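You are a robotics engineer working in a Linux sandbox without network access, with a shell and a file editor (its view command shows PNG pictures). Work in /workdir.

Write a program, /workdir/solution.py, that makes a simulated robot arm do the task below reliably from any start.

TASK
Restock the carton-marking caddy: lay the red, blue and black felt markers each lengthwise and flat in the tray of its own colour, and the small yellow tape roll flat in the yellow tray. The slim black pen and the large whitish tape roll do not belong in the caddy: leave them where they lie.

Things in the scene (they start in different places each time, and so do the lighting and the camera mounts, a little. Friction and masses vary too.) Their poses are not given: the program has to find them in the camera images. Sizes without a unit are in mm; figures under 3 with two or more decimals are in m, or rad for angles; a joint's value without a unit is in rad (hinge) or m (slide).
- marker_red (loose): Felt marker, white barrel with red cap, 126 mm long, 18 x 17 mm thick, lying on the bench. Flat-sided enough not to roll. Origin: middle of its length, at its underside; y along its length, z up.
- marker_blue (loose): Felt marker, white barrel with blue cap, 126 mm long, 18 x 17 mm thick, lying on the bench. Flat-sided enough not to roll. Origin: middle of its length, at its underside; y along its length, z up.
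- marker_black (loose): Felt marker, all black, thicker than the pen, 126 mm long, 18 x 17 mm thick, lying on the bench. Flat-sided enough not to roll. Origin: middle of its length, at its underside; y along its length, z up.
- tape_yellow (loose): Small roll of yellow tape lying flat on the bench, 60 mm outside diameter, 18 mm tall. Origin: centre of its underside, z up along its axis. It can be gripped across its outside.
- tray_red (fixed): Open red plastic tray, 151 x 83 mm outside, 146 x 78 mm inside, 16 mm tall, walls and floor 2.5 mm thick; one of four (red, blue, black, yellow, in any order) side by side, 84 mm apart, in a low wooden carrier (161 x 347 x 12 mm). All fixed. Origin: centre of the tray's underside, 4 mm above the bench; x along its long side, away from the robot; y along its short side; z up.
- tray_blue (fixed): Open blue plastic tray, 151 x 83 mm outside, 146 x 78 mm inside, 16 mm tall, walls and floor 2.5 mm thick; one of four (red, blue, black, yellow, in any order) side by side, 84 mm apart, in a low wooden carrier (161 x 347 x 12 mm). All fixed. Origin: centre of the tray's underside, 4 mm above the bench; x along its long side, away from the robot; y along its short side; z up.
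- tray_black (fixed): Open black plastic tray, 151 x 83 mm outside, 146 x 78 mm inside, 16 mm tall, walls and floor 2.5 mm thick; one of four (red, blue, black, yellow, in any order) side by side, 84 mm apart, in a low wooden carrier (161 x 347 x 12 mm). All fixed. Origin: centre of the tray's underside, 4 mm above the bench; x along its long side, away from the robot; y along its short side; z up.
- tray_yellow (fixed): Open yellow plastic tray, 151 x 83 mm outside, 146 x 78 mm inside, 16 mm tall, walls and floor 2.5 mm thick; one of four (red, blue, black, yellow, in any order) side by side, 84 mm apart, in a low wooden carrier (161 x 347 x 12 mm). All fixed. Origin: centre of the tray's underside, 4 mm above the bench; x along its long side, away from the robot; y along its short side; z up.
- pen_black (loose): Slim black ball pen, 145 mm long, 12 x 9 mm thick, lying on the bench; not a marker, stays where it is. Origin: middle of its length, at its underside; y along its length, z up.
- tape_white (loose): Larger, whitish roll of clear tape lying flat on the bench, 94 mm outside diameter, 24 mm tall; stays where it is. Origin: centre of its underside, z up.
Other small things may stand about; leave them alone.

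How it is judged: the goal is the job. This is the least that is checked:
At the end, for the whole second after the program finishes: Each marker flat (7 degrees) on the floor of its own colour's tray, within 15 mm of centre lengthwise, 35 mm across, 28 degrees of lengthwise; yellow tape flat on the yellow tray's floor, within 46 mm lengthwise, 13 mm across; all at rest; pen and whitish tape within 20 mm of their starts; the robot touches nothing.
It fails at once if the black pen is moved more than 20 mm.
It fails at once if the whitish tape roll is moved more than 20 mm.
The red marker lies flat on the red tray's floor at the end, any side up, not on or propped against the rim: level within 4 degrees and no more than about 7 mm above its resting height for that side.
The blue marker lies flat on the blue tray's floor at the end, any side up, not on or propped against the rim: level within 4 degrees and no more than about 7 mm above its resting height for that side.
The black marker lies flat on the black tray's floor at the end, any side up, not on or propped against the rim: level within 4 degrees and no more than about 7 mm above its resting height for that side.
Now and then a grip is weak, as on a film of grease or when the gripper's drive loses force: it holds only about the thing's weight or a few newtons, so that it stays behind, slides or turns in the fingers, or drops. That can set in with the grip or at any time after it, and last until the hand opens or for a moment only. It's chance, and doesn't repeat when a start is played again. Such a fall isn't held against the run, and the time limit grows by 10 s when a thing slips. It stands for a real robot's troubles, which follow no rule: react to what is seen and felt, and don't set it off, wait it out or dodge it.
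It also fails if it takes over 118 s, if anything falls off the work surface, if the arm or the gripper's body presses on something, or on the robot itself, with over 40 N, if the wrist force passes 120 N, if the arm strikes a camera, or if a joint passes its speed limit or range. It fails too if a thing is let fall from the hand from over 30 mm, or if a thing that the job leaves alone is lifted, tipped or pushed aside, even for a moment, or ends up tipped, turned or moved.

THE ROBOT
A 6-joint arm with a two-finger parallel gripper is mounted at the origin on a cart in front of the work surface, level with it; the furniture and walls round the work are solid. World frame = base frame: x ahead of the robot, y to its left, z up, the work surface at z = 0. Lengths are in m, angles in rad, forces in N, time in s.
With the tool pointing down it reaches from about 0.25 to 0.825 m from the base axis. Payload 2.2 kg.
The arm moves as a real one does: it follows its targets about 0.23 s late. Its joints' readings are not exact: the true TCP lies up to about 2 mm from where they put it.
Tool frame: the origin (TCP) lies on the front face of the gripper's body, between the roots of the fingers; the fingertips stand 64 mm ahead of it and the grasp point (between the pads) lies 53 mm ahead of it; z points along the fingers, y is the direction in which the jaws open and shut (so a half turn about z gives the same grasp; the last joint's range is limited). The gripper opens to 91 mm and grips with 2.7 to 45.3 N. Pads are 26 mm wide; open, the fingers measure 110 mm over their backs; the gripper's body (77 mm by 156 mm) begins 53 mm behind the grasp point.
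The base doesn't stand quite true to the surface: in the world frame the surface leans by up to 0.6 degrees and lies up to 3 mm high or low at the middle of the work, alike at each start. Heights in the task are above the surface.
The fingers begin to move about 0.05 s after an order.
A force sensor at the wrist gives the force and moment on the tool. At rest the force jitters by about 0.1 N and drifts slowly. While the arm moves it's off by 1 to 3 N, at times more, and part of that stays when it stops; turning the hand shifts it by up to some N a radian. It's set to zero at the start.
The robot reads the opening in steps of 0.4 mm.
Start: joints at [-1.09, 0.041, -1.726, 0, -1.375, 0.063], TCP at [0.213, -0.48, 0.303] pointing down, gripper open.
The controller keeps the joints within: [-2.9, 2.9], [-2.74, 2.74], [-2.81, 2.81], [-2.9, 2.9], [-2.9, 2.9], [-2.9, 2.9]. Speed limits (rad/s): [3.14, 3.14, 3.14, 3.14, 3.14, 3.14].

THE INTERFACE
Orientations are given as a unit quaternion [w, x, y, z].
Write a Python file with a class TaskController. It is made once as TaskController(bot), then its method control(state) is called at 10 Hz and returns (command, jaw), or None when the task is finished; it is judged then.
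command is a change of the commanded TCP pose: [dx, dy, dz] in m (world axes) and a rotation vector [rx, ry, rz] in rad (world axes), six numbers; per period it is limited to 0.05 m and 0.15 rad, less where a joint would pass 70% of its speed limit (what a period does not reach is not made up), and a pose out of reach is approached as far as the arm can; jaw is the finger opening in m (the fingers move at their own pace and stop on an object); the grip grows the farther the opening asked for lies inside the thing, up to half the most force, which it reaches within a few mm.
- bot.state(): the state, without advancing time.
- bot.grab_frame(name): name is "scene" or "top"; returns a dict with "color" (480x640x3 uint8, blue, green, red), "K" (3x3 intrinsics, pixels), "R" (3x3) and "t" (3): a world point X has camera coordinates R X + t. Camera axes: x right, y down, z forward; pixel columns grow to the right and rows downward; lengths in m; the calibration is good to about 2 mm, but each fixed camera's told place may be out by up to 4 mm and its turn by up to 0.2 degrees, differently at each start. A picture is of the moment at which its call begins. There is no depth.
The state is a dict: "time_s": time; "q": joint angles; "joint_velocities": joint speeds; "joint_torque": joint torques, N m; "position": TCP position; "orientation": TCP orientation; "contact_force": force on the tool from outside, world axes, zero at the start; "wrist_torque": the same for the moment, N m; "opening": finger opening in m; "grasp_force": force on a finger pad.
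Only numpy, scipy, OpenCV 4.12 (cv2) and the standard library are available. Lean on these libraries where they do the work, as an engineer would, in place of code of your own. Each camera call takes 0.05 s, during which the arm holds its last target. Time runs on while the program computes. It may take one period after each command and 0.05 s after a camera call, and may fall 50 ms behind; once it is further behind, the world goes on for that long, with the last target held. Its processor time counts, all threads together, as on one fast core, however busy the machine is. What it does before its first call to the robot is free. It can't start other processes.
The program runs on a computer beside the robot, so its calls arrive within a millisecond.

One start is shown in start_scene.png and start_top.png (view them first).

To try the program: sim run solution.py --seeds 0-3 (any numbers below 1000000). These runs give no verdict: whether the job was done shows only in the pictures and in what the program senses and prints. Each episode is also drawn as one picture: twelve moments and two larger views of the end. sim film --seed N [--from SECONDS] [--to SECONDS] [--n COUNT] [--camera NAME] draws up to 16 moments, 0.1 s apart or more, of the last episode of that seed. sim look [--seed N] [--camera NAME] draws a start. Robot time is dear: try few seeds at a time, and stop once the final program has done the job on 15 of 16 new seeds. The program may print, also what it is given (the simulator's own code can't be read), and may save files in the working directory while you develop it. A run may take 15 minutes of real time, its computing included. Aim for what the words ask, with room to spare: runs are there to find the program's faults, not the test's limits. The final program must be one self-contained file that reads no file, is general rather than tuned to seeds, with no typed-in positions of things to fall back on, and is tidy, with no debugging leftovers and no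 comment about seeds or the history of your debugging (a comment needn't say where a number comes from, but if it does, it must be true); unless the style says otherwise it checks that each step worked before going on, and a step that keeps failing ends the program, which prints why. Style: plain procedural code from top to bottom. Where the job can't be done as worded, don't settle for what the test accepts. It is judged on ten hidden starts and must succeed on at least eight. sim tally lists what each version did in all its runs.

View /workdir/start_scene.png

View /workdir/start_top.png

```bash
cd /workdir; ls -la; sim --help; nproc; python3 -c "import cv2,scipy,numpy;print(cv2.__version__,scipy.__version__,numpy.__version__)"
```

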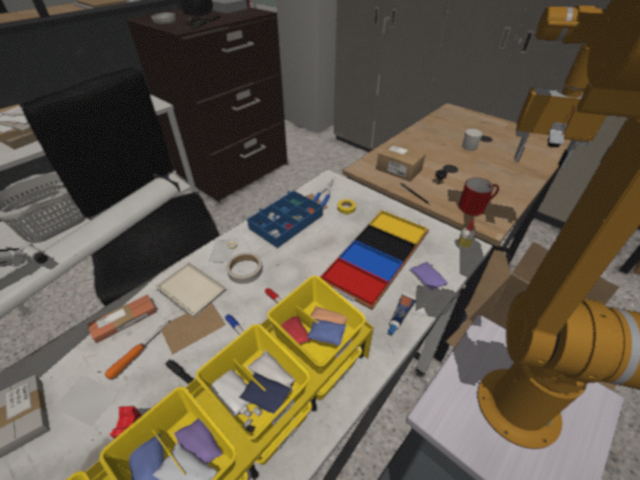

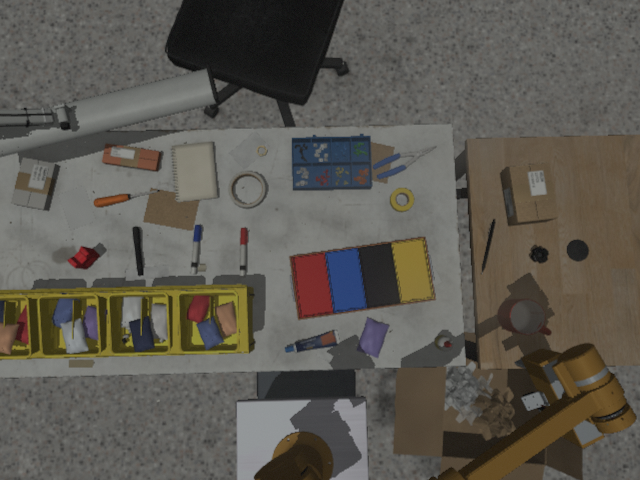

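```text
total 876
drwxr-xr-x  3 agent agent   4096 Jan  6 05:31 .
drwxr-xr-x 23 root  root    4096 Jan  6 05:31 ..
drwxr-xr-x  2 agent agent   4096 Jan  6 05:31 pics
-rw-r--r--  1 agent agent 476481 Jan  1  1970 start_scene.png
-rw-r--r--  1 agent agent 404521 Jan  1  1970 start_top.png
usage: sim [-h] {run,look,film,tally} ...

positional arguments:
  {run,look,film,tally}

options:
  -h, --help            show this help message and exit
4
4.12.0 1.16.1 2.3.5
```

```bash
cd /workdir; sim run --help; sim look --help; sim film --help; sim tally --help; ls pics; sim look --seed 1 --camera top; ls pics
```

```text
usage: sim run [-h] [--seeds SEEDS] [--film] program

positional arguments:
  program

options:
  -h, --help     show this help message and exit
  --seeds SEEDS
  --film
usage: sim look [-h] [--seed SEED] [--camera CAMERA]

options:
  -h, --help       show this help message and exit
  --seed SEED
  --camera CAMERA
usage: sim film [-h] [--seed SEED] [--from START] [--to STOP] [--n N]
                [--camera CAMERA]

options:
  -h, --help       show this help message and exit
  --seed SEED
  --from START
  --to STOP
  --n N
  --camera CAMERA
usage: sim tally [-h] [program]

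positional arguments:
  program

options:
  -h, --help  show this help message and exit
picture: /workdir/pics/look_1.png
look_1.png
```

```bash
cd /workdir; for s in 0 2 3 4 5 6 7 8 9 10 11; do sim look --seed $s --camera top; done; python3 -c "
import cv2,numpy as np
im=[cv2.imread(f'pics/look_{i}.png') for i in range(12)]
print(im[0].shape)
for k in range(2):
  a=im[6*k:6*k+6]
  cv2.imwrite(f'm{k}.png',np.vstack([np.hstack([x[90:410] for x in a[i:i+2]]) for i in (0,2,4)]))
"
```

View /workdir/pics/look_1.png

```text
picture: /workdir/pics/look_2.png
picture: /workdir/pics/look_3.png
picture: /workdir/pics/look_4.png
picture: /workdir/pics/look_5.png
picture: /workdir/pics/look_6.png
picture: /workdir/pics/look_7.png
picture: /workdir/pics/look_8.png
picture: /workdir/pics/look_9.png
picture: /workdir/pics/look_10.png
picture: /workdir/pics/look_11.png
picture: /workdir/pics/look_12.png
[ WARN:0@0.007] global loadsave.cpp:275 findDecoder imread_('pics/look_0.png'): can't open/read file: check file path/integrity
Traceback (most recent call last):
  File "<string>", line 4, in <module>
    print(im[0].shape)
          ^^^^^^^^^^^
AttributeError: 'NoneType' object has no attribute 'shape'
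```

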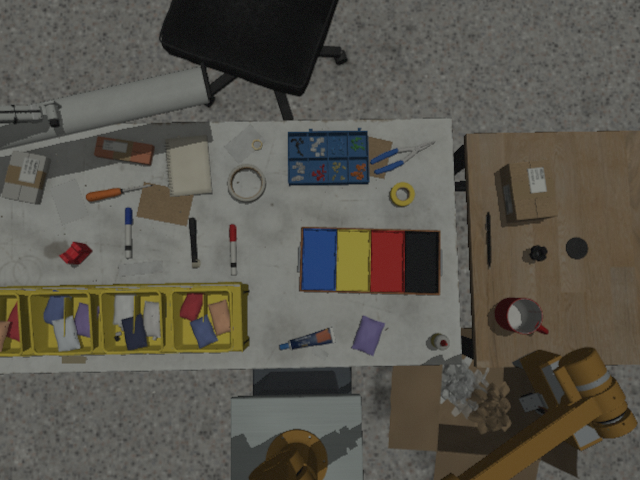

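```bash
cd /workdir; python3 -c "
import cv2,numpy as np
im=[cv2.imread(f'pics/look_{i}.png') for i in range(1,13)]
for k in range(2):
  a=im[6*k:6*k+6]
  cv2.imwrite(f'm{k}.png',np.vstack([np.hstack([x[90:410] for x in a[i:i+2]]) for i in (0,2,4)]))
"
```

View /workdir/m0.png

View /workdir/m1.png

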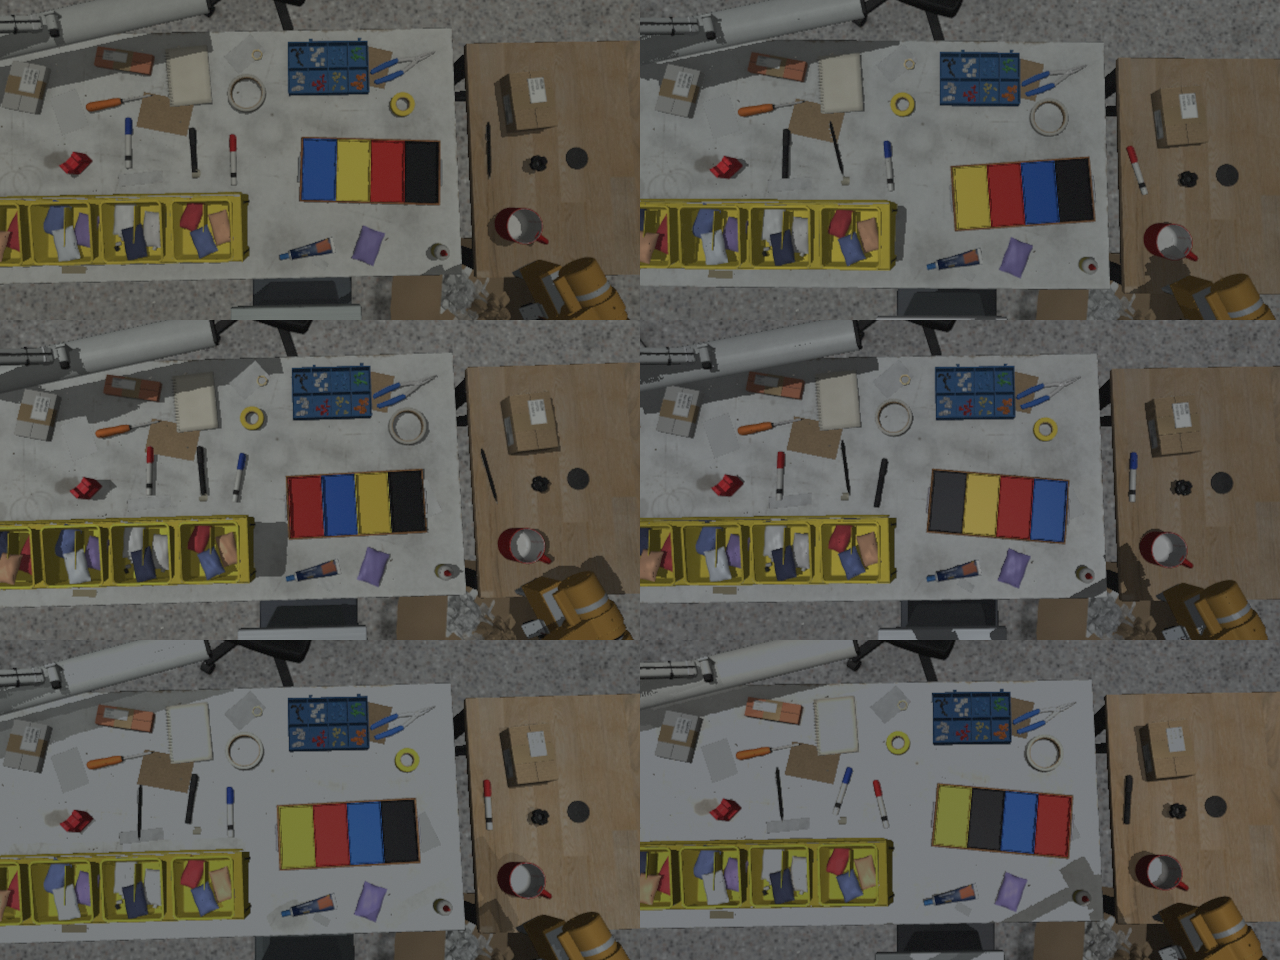

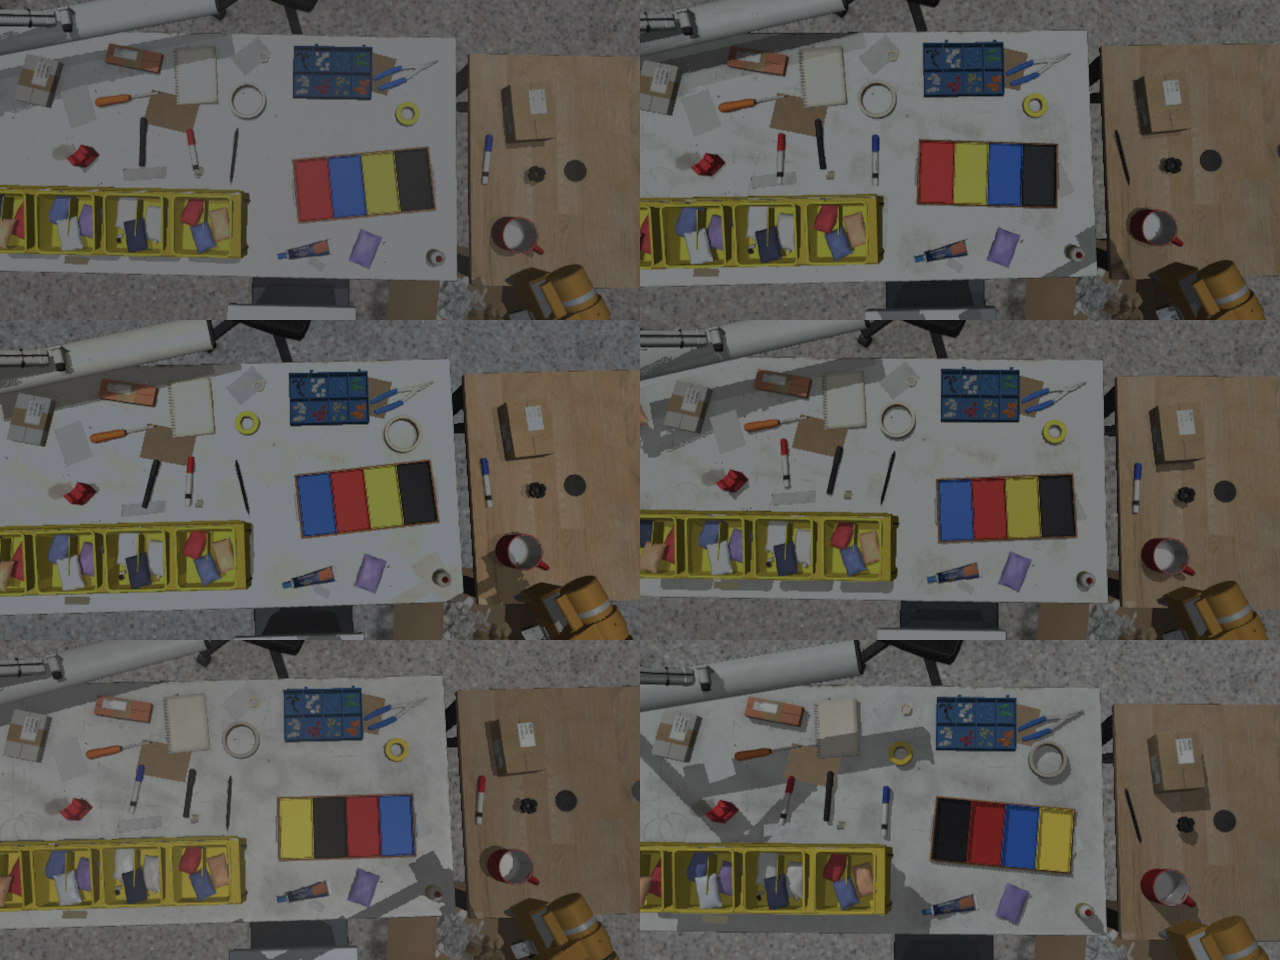

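```bash
cd /workdir; mkdir -p data; cat > probe.py <<'E'
import numpy as np, pickle, os, time
class TaskController:
    def __init__(s,bot): s.bot=bot
    def control(s,st):
        fr={n:[s.bot.grab_frame(n) for _ in range(2)] for n in ("top","scene")}
        i=0
        while os.path.exists(f"/workdir/data/f{i}.pkl"): i+=1
        pickle.dump((fr,st),open(f"/workdir/data/f{i}.pkl","wb"))
        if i==0:
            print(st)
            for n in fr:
                f=fr[n][0]; print(n,f["K"],f["R"],-f["R"].T@f["t"], f.keys())
        return None
E
sim run probe.py --seeds 0-0; ls data; sim tally
```

```text
seed 0: ran (1.5 s)
  peaks (forces smoothed over 0.04 s; joint_speed as a share of its limit): {'wrist_N': 0.02, 'joint_speed': 0.0}
  printed:
    {'time_s': 0.0, 'q': array([-1.09040457e+00,  4.16295221e-02, -1.72704869e+00,  1.31638864e-04,
           -1.37458785e+00,  6.25903044e-02]), 'joint_velocities': array([ 0.0013085 , -0.00066596, -0.00317052, -0.00082366, -0.00100049,
           -0.00050139]), 'joint_torque': array([ 3.03721880e-02, -1.98922635e+01,  1.27397298e+01, -4.76135908e-01,
           -4.23809577e-02,  1.05804244e-02]), 'position': array([ 0.21290689, -0.47956184,  0.30194389]), 'orientation': array([-4.67518827e-04,  8.38369686e-01, -5.45101427e-01, -6.96898705e-04]), 'contact_force': array([0., 0., 0.]), 'wrist_torque': array([-5.32105513e-05, -7.48689456e-04,  4.52890038e-04]), 'grasp_force': 0.0, 'opening': 0.091336}
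    top [[538.62468733   0.         318.18749665]
     [  0.         538.62468733 234.12191663]
     [  0.           0.           1.        ]] [[ 0.00405527 -0.99994974  0.00916938]
     [-0.99305592 -0.00510506 -0.11753248]
     [ 0.11757338 -0.00862908 -0.99302671]] [ 0.41637835 -0.02682539  1.34305059] dict_keys(['color', 'K', 'R', 't'])
    scene [[357.43205203   0.         313.93055475]
     [  0.         357.43205203 239.39788019]
     [  0.           0.           1.        ]] [[-0.77708728 -0.62912559 -0.01833979]
     [-0.41620268  0.53550962 -0.73485017]
     [ 0.47213418 -0.56340965 -0.67798147]] [0.07818346 0.4826347  0.69809472] dict_keys(['color', 'K', 'R', 't'])
1 run
f0.pkl
version 1, probe.py: 1 runs, on seeds 0; peak wrist force 0 N, highest fall 0 mm, largest shift of a thing to be left alone 0 mm
The program as it stands hasn't run.
```

```bash
cd /workdir; sim run probe.py --seeds 1-11 | grep -c ran; cat > v.py <<'E'
import pickle,cv2,numpy as np
fr,st=pickle.load(open('data/f0.pkl','rb'))
a=fr['top'][0]['color'];b=fr['top'][1]['color']
print((a.astype(float)-b).std())
cv2.imwrite('a.png',cv2.resize(a[120:380,60:560],None,fx=3,fy=3,interpolation=cv2.INTER_CUBIC))
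cv2.imwrite('b.png',cv2.resize(fr['scene'][0]['color'][100:480,80:600],None,fx=2.7,fy=2.7,interpolation=cv2.INTER_CUBIC))
for i in range(12):
    fr,st=pickle.load(open(f'data/f{i}.pkl','rb'))
    for n in fr:
        f=fr[n][0]; print(i,n,np.round(f['K'][[0,0,1],[0,2,2]],1),np.round(-f['R'].T@f['t'],3),end=' ')
    print()
E
python3 v.py
```

View /workdir/a.png

View /workdir/b.png

```text
11
1.3851493227948297
0 top [538.6 318.2 234.1] [ 0.416 -0.027  1.343] 0 scene [357.4 313.9 239.4] [0.078 0.483 0.698] 
1 top [538.6 318.2 234.1] [ 0.419 -0.045  1.362] 1 scene [357.4 313.9 239.4] [0.083 0.492 0.713] 
2 top [538.6 318.2 234.1] [ 0.419 -0.038  1.34 ] 2 scene [357.4 313.9 239.4] [0.093 0.5   0.703] 
3 top [538.6 318.2 234.1] [ 0.42  -0.04   1.338] 3 scene [357.4 313.9 239.4] [0.09  0.504 0.722] 
4 top [538.6 318.2 234.1] [ 0.403 -0.045  1.367] 4 scene [357.4 313.9 239.4] [0.074 0.481 0.709] 
5 top [538.6 318.2 234.1] [ 0.403 -0.058  1.367] 5 scene [357.4 313.9 239.4] [0.095 0.509 0.724] 
6 top [538.6 318.2 234.1] [ 0.394 -0.039  1.367] 6 scene [357.4 313.9 239.4] [0.084 0.509 0.7  ] 
7 top [538.6 318.2 234.1] [ 0.42  -0.028  1.336] 7 scene [357.4 313.9 239.4] [0.065 0.488 0.696] 
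8 top [538.6 318.2 234.1] [ 0.393 -0.032  1.357] 8 scene [357.4 313.9 239.4] [0.062 0.501 0.719] 
9 top [538.6 318.2 234.1] [ 0.407 -0.042  1.37 ] 9 scene [357.4 313.9 239.4] [0.065 0.502 0.697] 
10 top [538.6 318.2 234.1] [ 0.396 -0.041  1.337] 10 scene [357.4 313.9 239.4] [0.066 0.506 0.72 ] 
11 top [538.6 318.2 234.1] [ 0.39  -0.045  1.363] 11 scene [357.4 313.9 239.4] [0.076 0.514 0.699]
```

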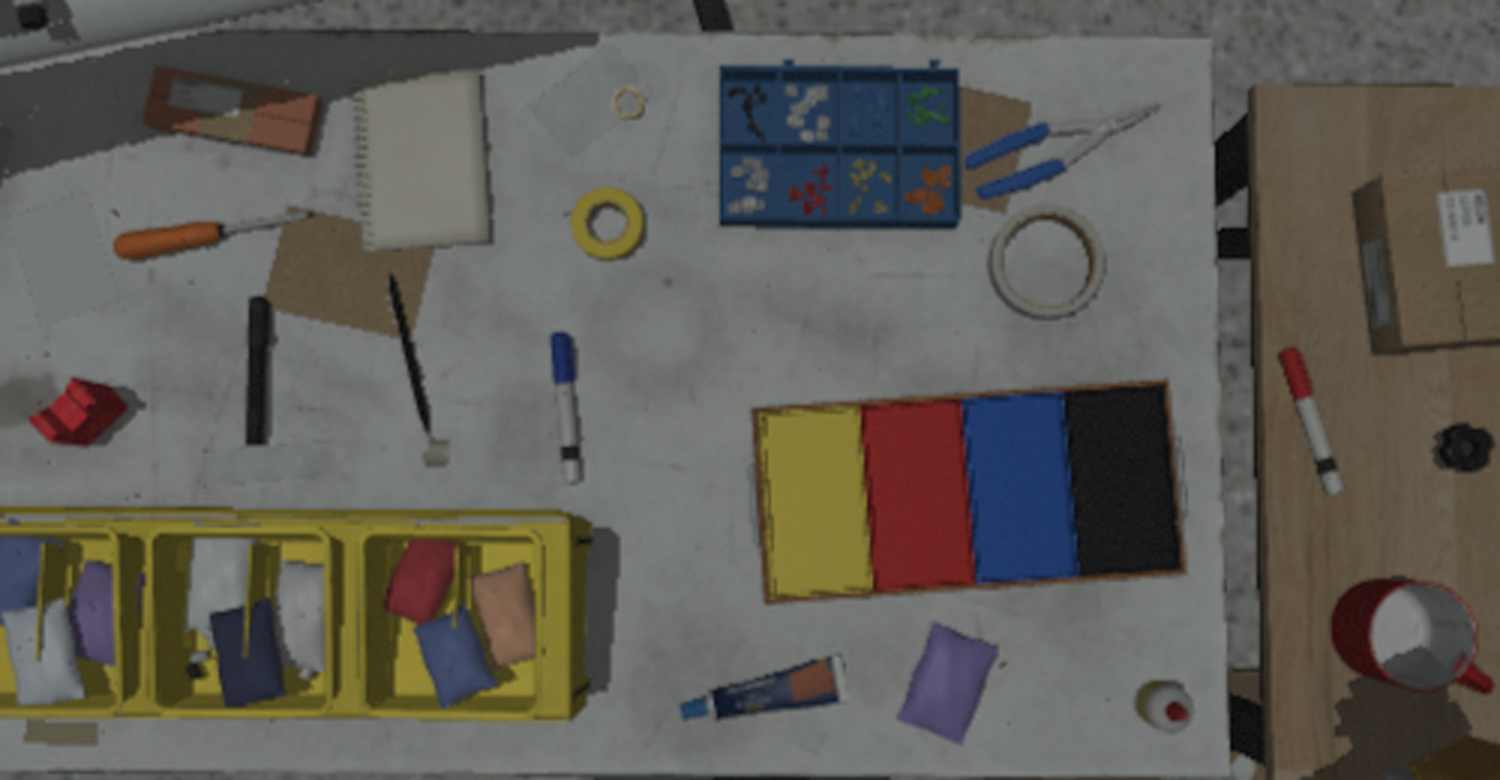

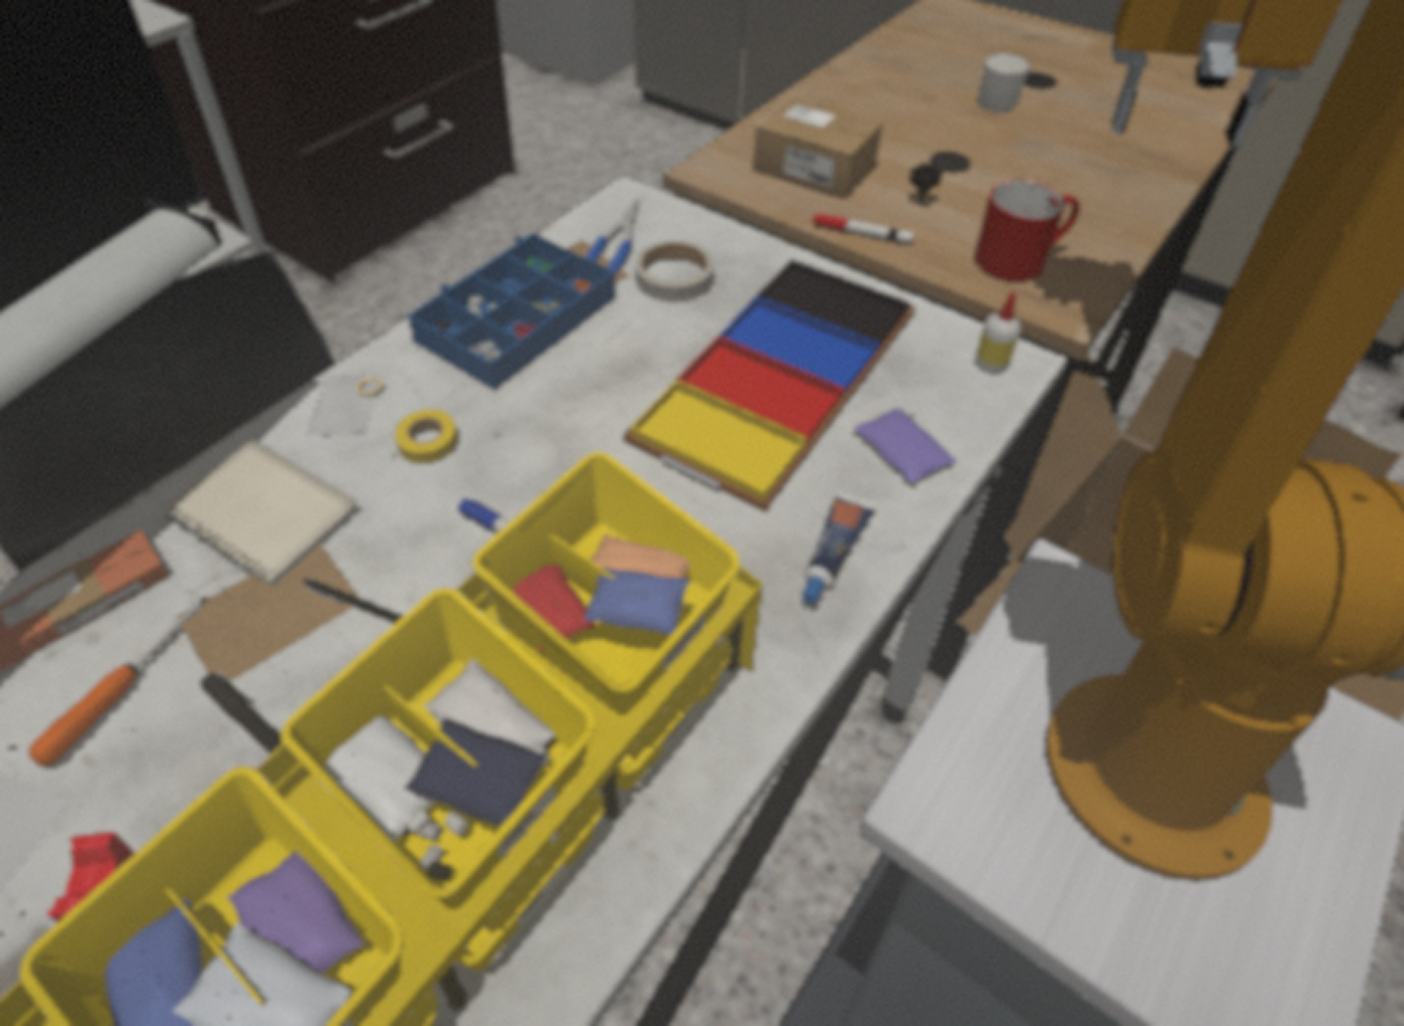

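```bash
cd /workdir; cat > v.py <<'E'
import pickle,cv2,numpy as np
def load(i): return pickle.load(open(f'data/f{i}.pkl','rb'))[0]
def rect(f,z,res=0.001,x1=0.85,y1=0.7,x0=0.2,y0=-0.75):
    A=np.array([[0,-res,x1],[-res,0,y1],[0,0,z],[0,0,1]])
    H=f['K']@np.c_[f['R'],f['t']]@A
    return cv2.warpPerspective(f['color'],H,(int((y1-y0)/res),int((x1-x0)/res)),flags=cv2.WARP_INVERSE_MAP|cv2.INTER_CUBIC)
if __name__=='__main__':
    fr=load(0)
    r=rect(fr['top'][0],0.0); s=rect(fr['scene'][0],0.0)
    for im in (r,s):
        for y in np.arange(-.7,.71,.1):
            u=int(round((0.7-y)*1000)); cv2.line(im,(u,0),(u,12),(0,255,0)); cv2.putText(im,f'{y:.1f}',(u,24),0,.4,(0,255,0))
        for x in np.arange(.3,.81,.1):
            v=int(round((0.85-x)*1000)); cv2.line(im,(0,v),(12,v),(0,255,0)); cv2.putText(im,f'{x:.1f}',(14,v),0,.4,(0,255,0))
    cv2.imwrite('a.png',np.vstack([r,s]))
    def tri(pt,ps):
        pt=(np.array(pt)+.5)/3-.5+[60,120]; ps=(np.array(ps)+.5)/2.7-.5+[80,100]
        P=[f['K']@np.c_[f['R'],f['t']] for f in (fr['top'][0],fr['scene'][0])]
        X=cv2.triangulatePoints(P[0],P[1],pt.reshape(2,1),ps.reshape(2,1)); return np.round((X[:3]/X[3]).ravel(),3)
    print('bin far right',tri((540,533),(600,455)),'near right',tri((540,708),(738,560)),'far left',tri((363,533),(476,560)))
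    print('mug',tri((1424,634),(1027,200)),'glue',tri((1178,712),(1011,294)))
    print('box',tri((1381,176),(755,125)),tri((1401,346),(850,148)))
    print('blue box',tri((721,226),(495,368)),tri((721,68),(411,318)))
    print('tape',tri((608,222),(426,430)),'red cap',tri((1287,349),(814,218)),'knob',tri((1464,447),(925,174)))
    print('corner',tri((1252,87),(665,178)),tri((1212,40),(624,179)))
E
python3 v.py
```

View /workdir/a.png

```text
bin far right [0.415 0.13  0.173] near right [0.289 0.131 0.15 ] far left [0.415 0.256 0.178]
mug [ 0.34  -0.539  0.084] glue [ 0.281 -0.346  0.094]
box [ 0.705 -0.527  0.067] [ 0.565 -0.534  0.077]
blue box [0.668 0.006 0.03 ] [0.801 0.006 0.031]
tape [0.674 0.101 0.011] red cap [ 0.57  -0.467  0.006] knob [ 0.487 -0.597  0.038]
corner [ 0.799 -0.45  -0.011] [ 0.842 -0.416 -0.013]
```

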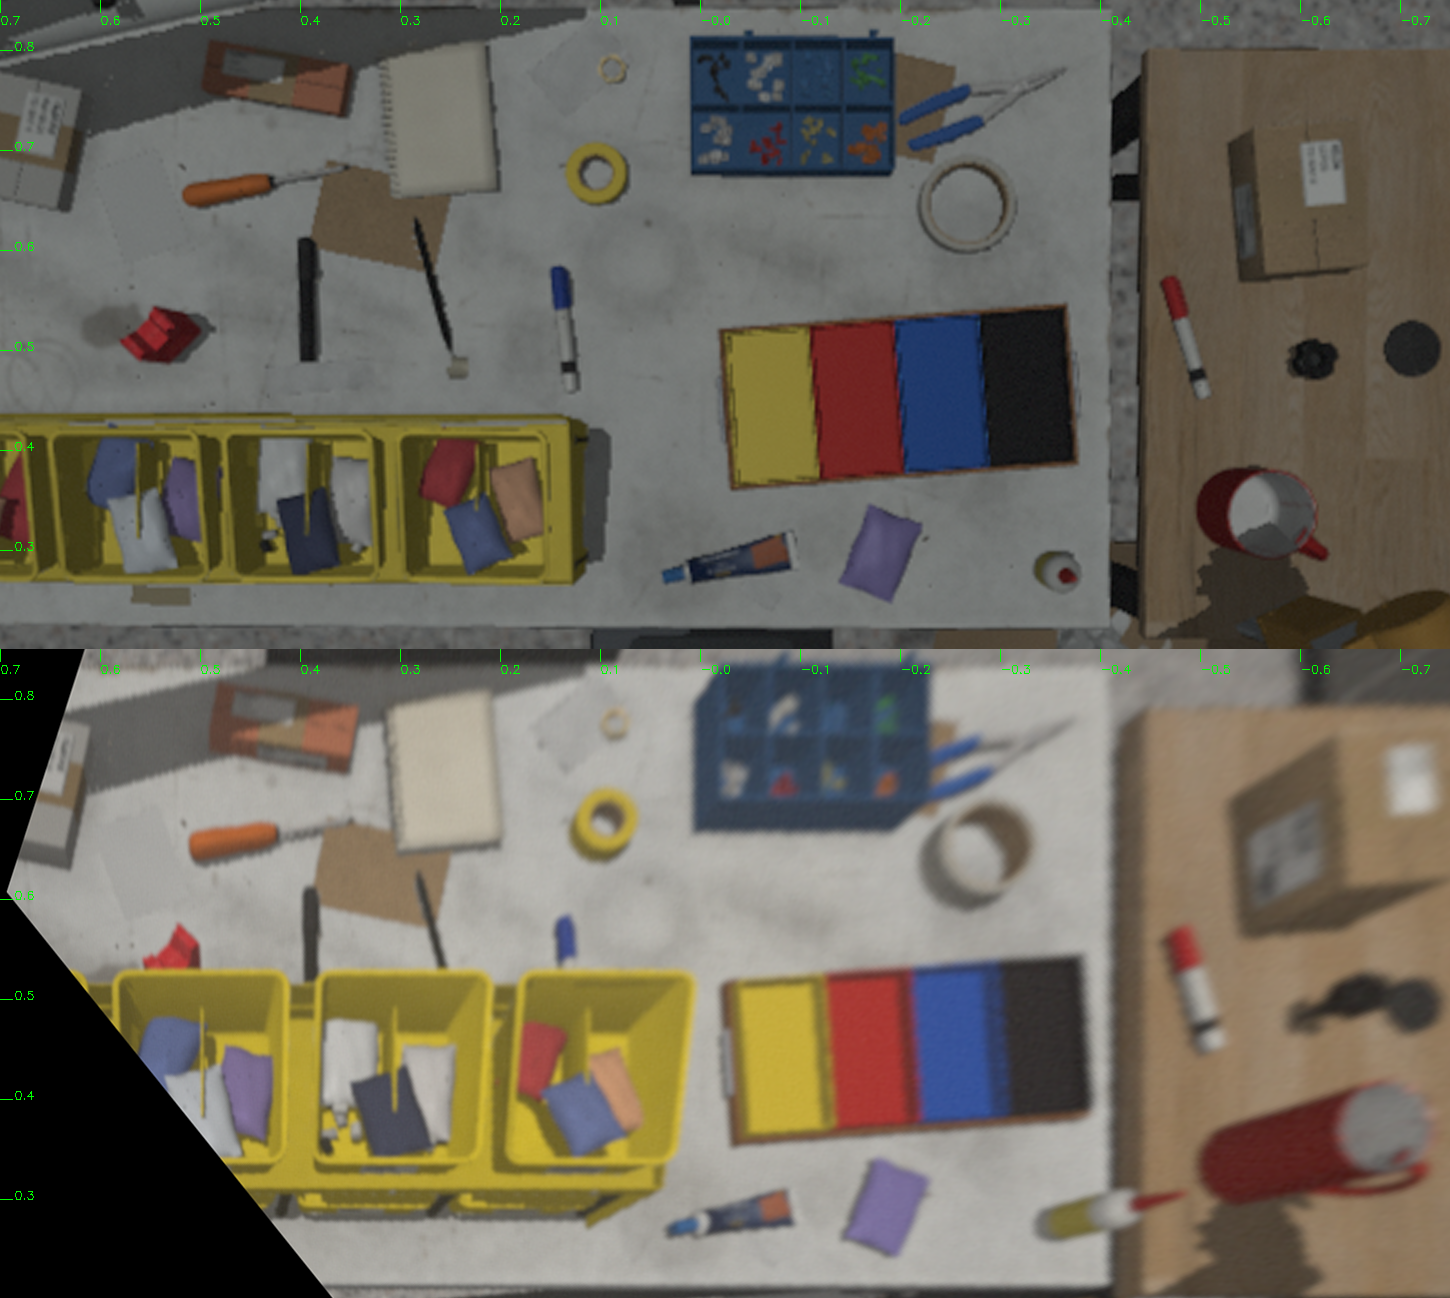

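```bash
cd /workdir; cat > v2.py <<'E'
from v import *
rows=[]
for i in range(12):
    f=load(i)['top'][0]
    r=np.hstack([rect(f,0.012,0.001,0.66,0.46,0.42,0.08),rect(f,0.012,0.001,0.66,-0.42,0.42,-0.62)])
    rows.append(cv2.convertScaleAbs(r,alpha=1.6))
cv2.imwrite('a.png',np.vstack([np.hstack(rows[k:k+3]) for k in (0,3,6,9)]))
E
python3 v2.py
```

View /workdir/a.png

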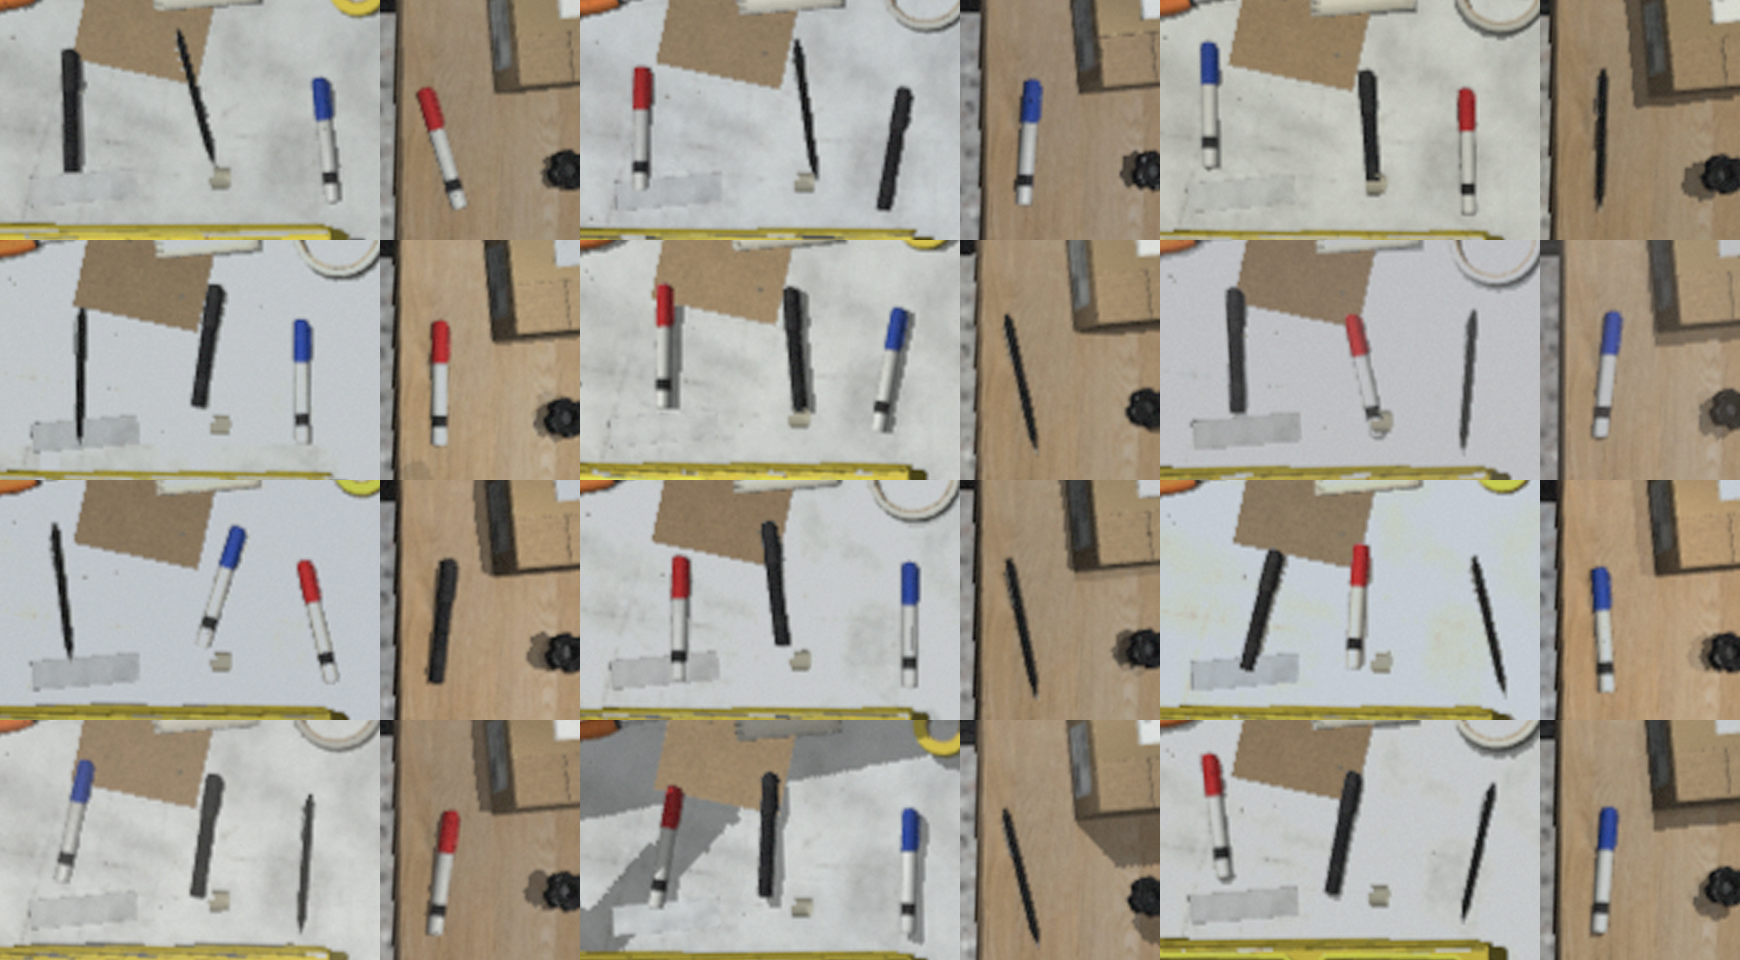

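```bash
cd /workdir; cat > v3.py <<'E'
from v import *
def g(im):
    a=cv2.GaussianBlur(im.astype(np.float32).mean(2),(0,0),3); return a-cv2.GaussianBlur(a,(0,0),12)
def best(fr,box,zs):
    o=[]
    for z in zs:
        a,b=[g(rect(fr[n][0],z,0.001,*box)) for n in ('top','scene')]
        o.append(np.corrcoef(a.ravel(),b.ravel())[0,1])
    return round(zs[np.argmax(o)],3),round(max(o),2)
for i in range(12):
    fr=load(i)
    print(i,'box label',best(fr,(0.72,-0.555,0.61,-0.635),np.arange(0.03,0.11,.001)),'disc',best(fr,(0.55,-0.68,0.46,-0.76),np.arange(-0.03,0.03,.001)),'card',best(fr,(0.72,0.42,0.6,0.3),np.arange(-0.03,0.03,.001)),'pouch',best(fr,(0.34,0.06,0.24,-0.1),np.arange(-0.03,0.03,.001)))
f=load(0)['top'][0]
r=rect(f,0.012,0.00025,0.6,0.17,0.44,0.10)
r2=rect(f,0.012,0.00025,0.62,0.42,0.46,0.35)
r3=rect(f,0.012,0.00025,0.6,-0.44,0.44,-0.51)
r4=rect(f,0.018,0.00025,0.75,0.15,0.59,0.05)
cv2.imwrite('a.png',cv2.convertScaleAbs(np.hstack([x[:639] for x in (r,r2,r3,r4)]),alpha=1.6))
for i in (0,5,9,10):
    f=load(i)['top'][0]; r=rect(f,0.016,0.002,0.46,0.0,0.44,-0.38)
    print(r[5,20::10].tolist())
E
python3 v3.py; for s in $(seq 100 139); do sim look --seed $s --camera top >/dev/null; done; ls pics | wc -l; sim tally
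```

View /workdir/a.png

```text
0 box label (np.float64(0.067), np.float64(0.68)) disc (np.float64(0.0), np.float64(0.58)) card (np.float64(-0.004), np.float64(0.57)) pouch (np.float64(-0.025), np.float64(0.61))
1 box label (np.float64(0.074), np.float64(0.85)) disc (np.float64(0.007), np.float64(0.75)) card (np.float64(0.0), np.float64(0.75)) pouch (np.float64(0.014), np.float64(0.7))
2 box label (np.float64(0.073), np.float64(0.91)) disc (np.float64(0.004), np.float64(0.86)) card (np.float64(0.007), np.float64(0.86)) pouch (np.float64(0.017), np.float64(0.71))
3 box label (np.float64(0.079), np.float64(0.79)) disc (np.float64(0.013), np.float64(0.8)) card (np.float64(0.001), np.float64(0.82)) pouch (np.float64(0.013), np.float64(0.73))
4 box label (np.float64(0.061), np.float64(0.92)) disc (np.float64(-0.007), np.float64(0.77)) card (np.float64(-0.01), np.float64(0.87)) pouch (np.float64(-0.01), np.float64(0.7))
5 box label (np.float64(0.075), np.float64(0.88)) disc (np.float64(0.007), np.float64(0.82)) card (np.float64(0.003), np.float64(0.79)) pouch (np.float64(0.017), np.float64(0.72))
6 box label (np.float64(0.078), np.float64(0.79)) disc (np.float64(0.012), np.float64(0.72)) card (np.float64(-0.001), np.float64(0.8)) pouch (np.float64(0.021), np.float64(0.7))
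7 box label (np.float64(0.067), np.float64(0.8)) disc (np.float64(-0.001), np.float64(0.7)) card (np.float64(-0.005), np.float64(0.74)) pouch (np.float64(-0.008), np.float64(0.75))
8 box label (np.float64(0.079), np.float64(0.84)) disc (np.float64(0.011), np.float64(0.79)) card (np.float64(0.005), np.float64(0.75)) pouch (np.float64(0.021), np.float64(0.71))
9 box label (np.float64(0.074), np.float64(0.91)) disc (np.float64(0.006), np.float64(0.9)) card (np.float64(0.001), np.float64(0.91)) pouch (np.float64(0.001), np.float64(0.8))
10 box label (np.float64(0.074), np.float64(0.89)) disc (np.float64(0.007), np.float64(0.83)) card (np.float64(0.002), np.float64(0.85)) pouch (np.float64(0.019), np.float64(0.64))
11 box label (np.float64(0.068), np.float64(0.76)) disc (np.float64(0.0), np.float64(0.7)) card (np.float64(-0.005), np.float64(0.75)) pouch (np.float64(-0.03), np.float64(0.64))
[[55, 125, 136], [53, 124, 136], [53, 124, 136], [53, 123, 136], [35, 37, 117], [34, 35, 113], [34, 35, 114], [33, 34, 112], [91, 49, 27], [106, 57, 31], [105, 57, 32], [104, 56, 28], [56, 31, 21], [24, 23, 22], [24, 23, 23], [24, 23, 24], [24, 23, 24]]
[[52, 53, 115], [50, 51, 115], [51, 50, 115], [117, 73, 52], [118, 73, 53], [118, 73, 52], [117, 71, 50], [60, 120, 120], [62, 119, 118], [61, 118, 117], [61, 119, 119], [43, 73, 76], [44, 44, 43], [45, 45, 45], [45, 46, 44], [42, 41, 41], [120, 119, 119]]
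[[66, 138, 143], [41, 40, 41], [42, 43, 45], [41, 42, 44], [41, 42, 44], [35, 35, 64], [46, 47, 117], [46, 47, 116], [46, 46, 115], [32, 31, 66], [125, 78, 55], [124, 76, 51], [125, 77, 53], [116, 72, 47], [123, 124, 123], [120, 122, 121], [124, 126, 125]]
[[25, 24, 22], [24, 22, 20], [21, 21, 65], [27, 27, 104], [28, 31, 104], [28, 31, 105], [78, 40, 21], [123, 63, 35], [123, 64, 35], [122, 63, 34], [84, 41, 21], [53, 130, 142], [53, 129, 141], [52, 129, 142], [51, 124, 137], [128, 128, 125], [123, 124, 122]]
52
version 1, probe.py: 12 runs, on seeds 0-11; peak wrist force 0 N, highest fall 0 mm, largest shift of a thing to be left alone 0 mm
The program as it stands hasn't run.
```

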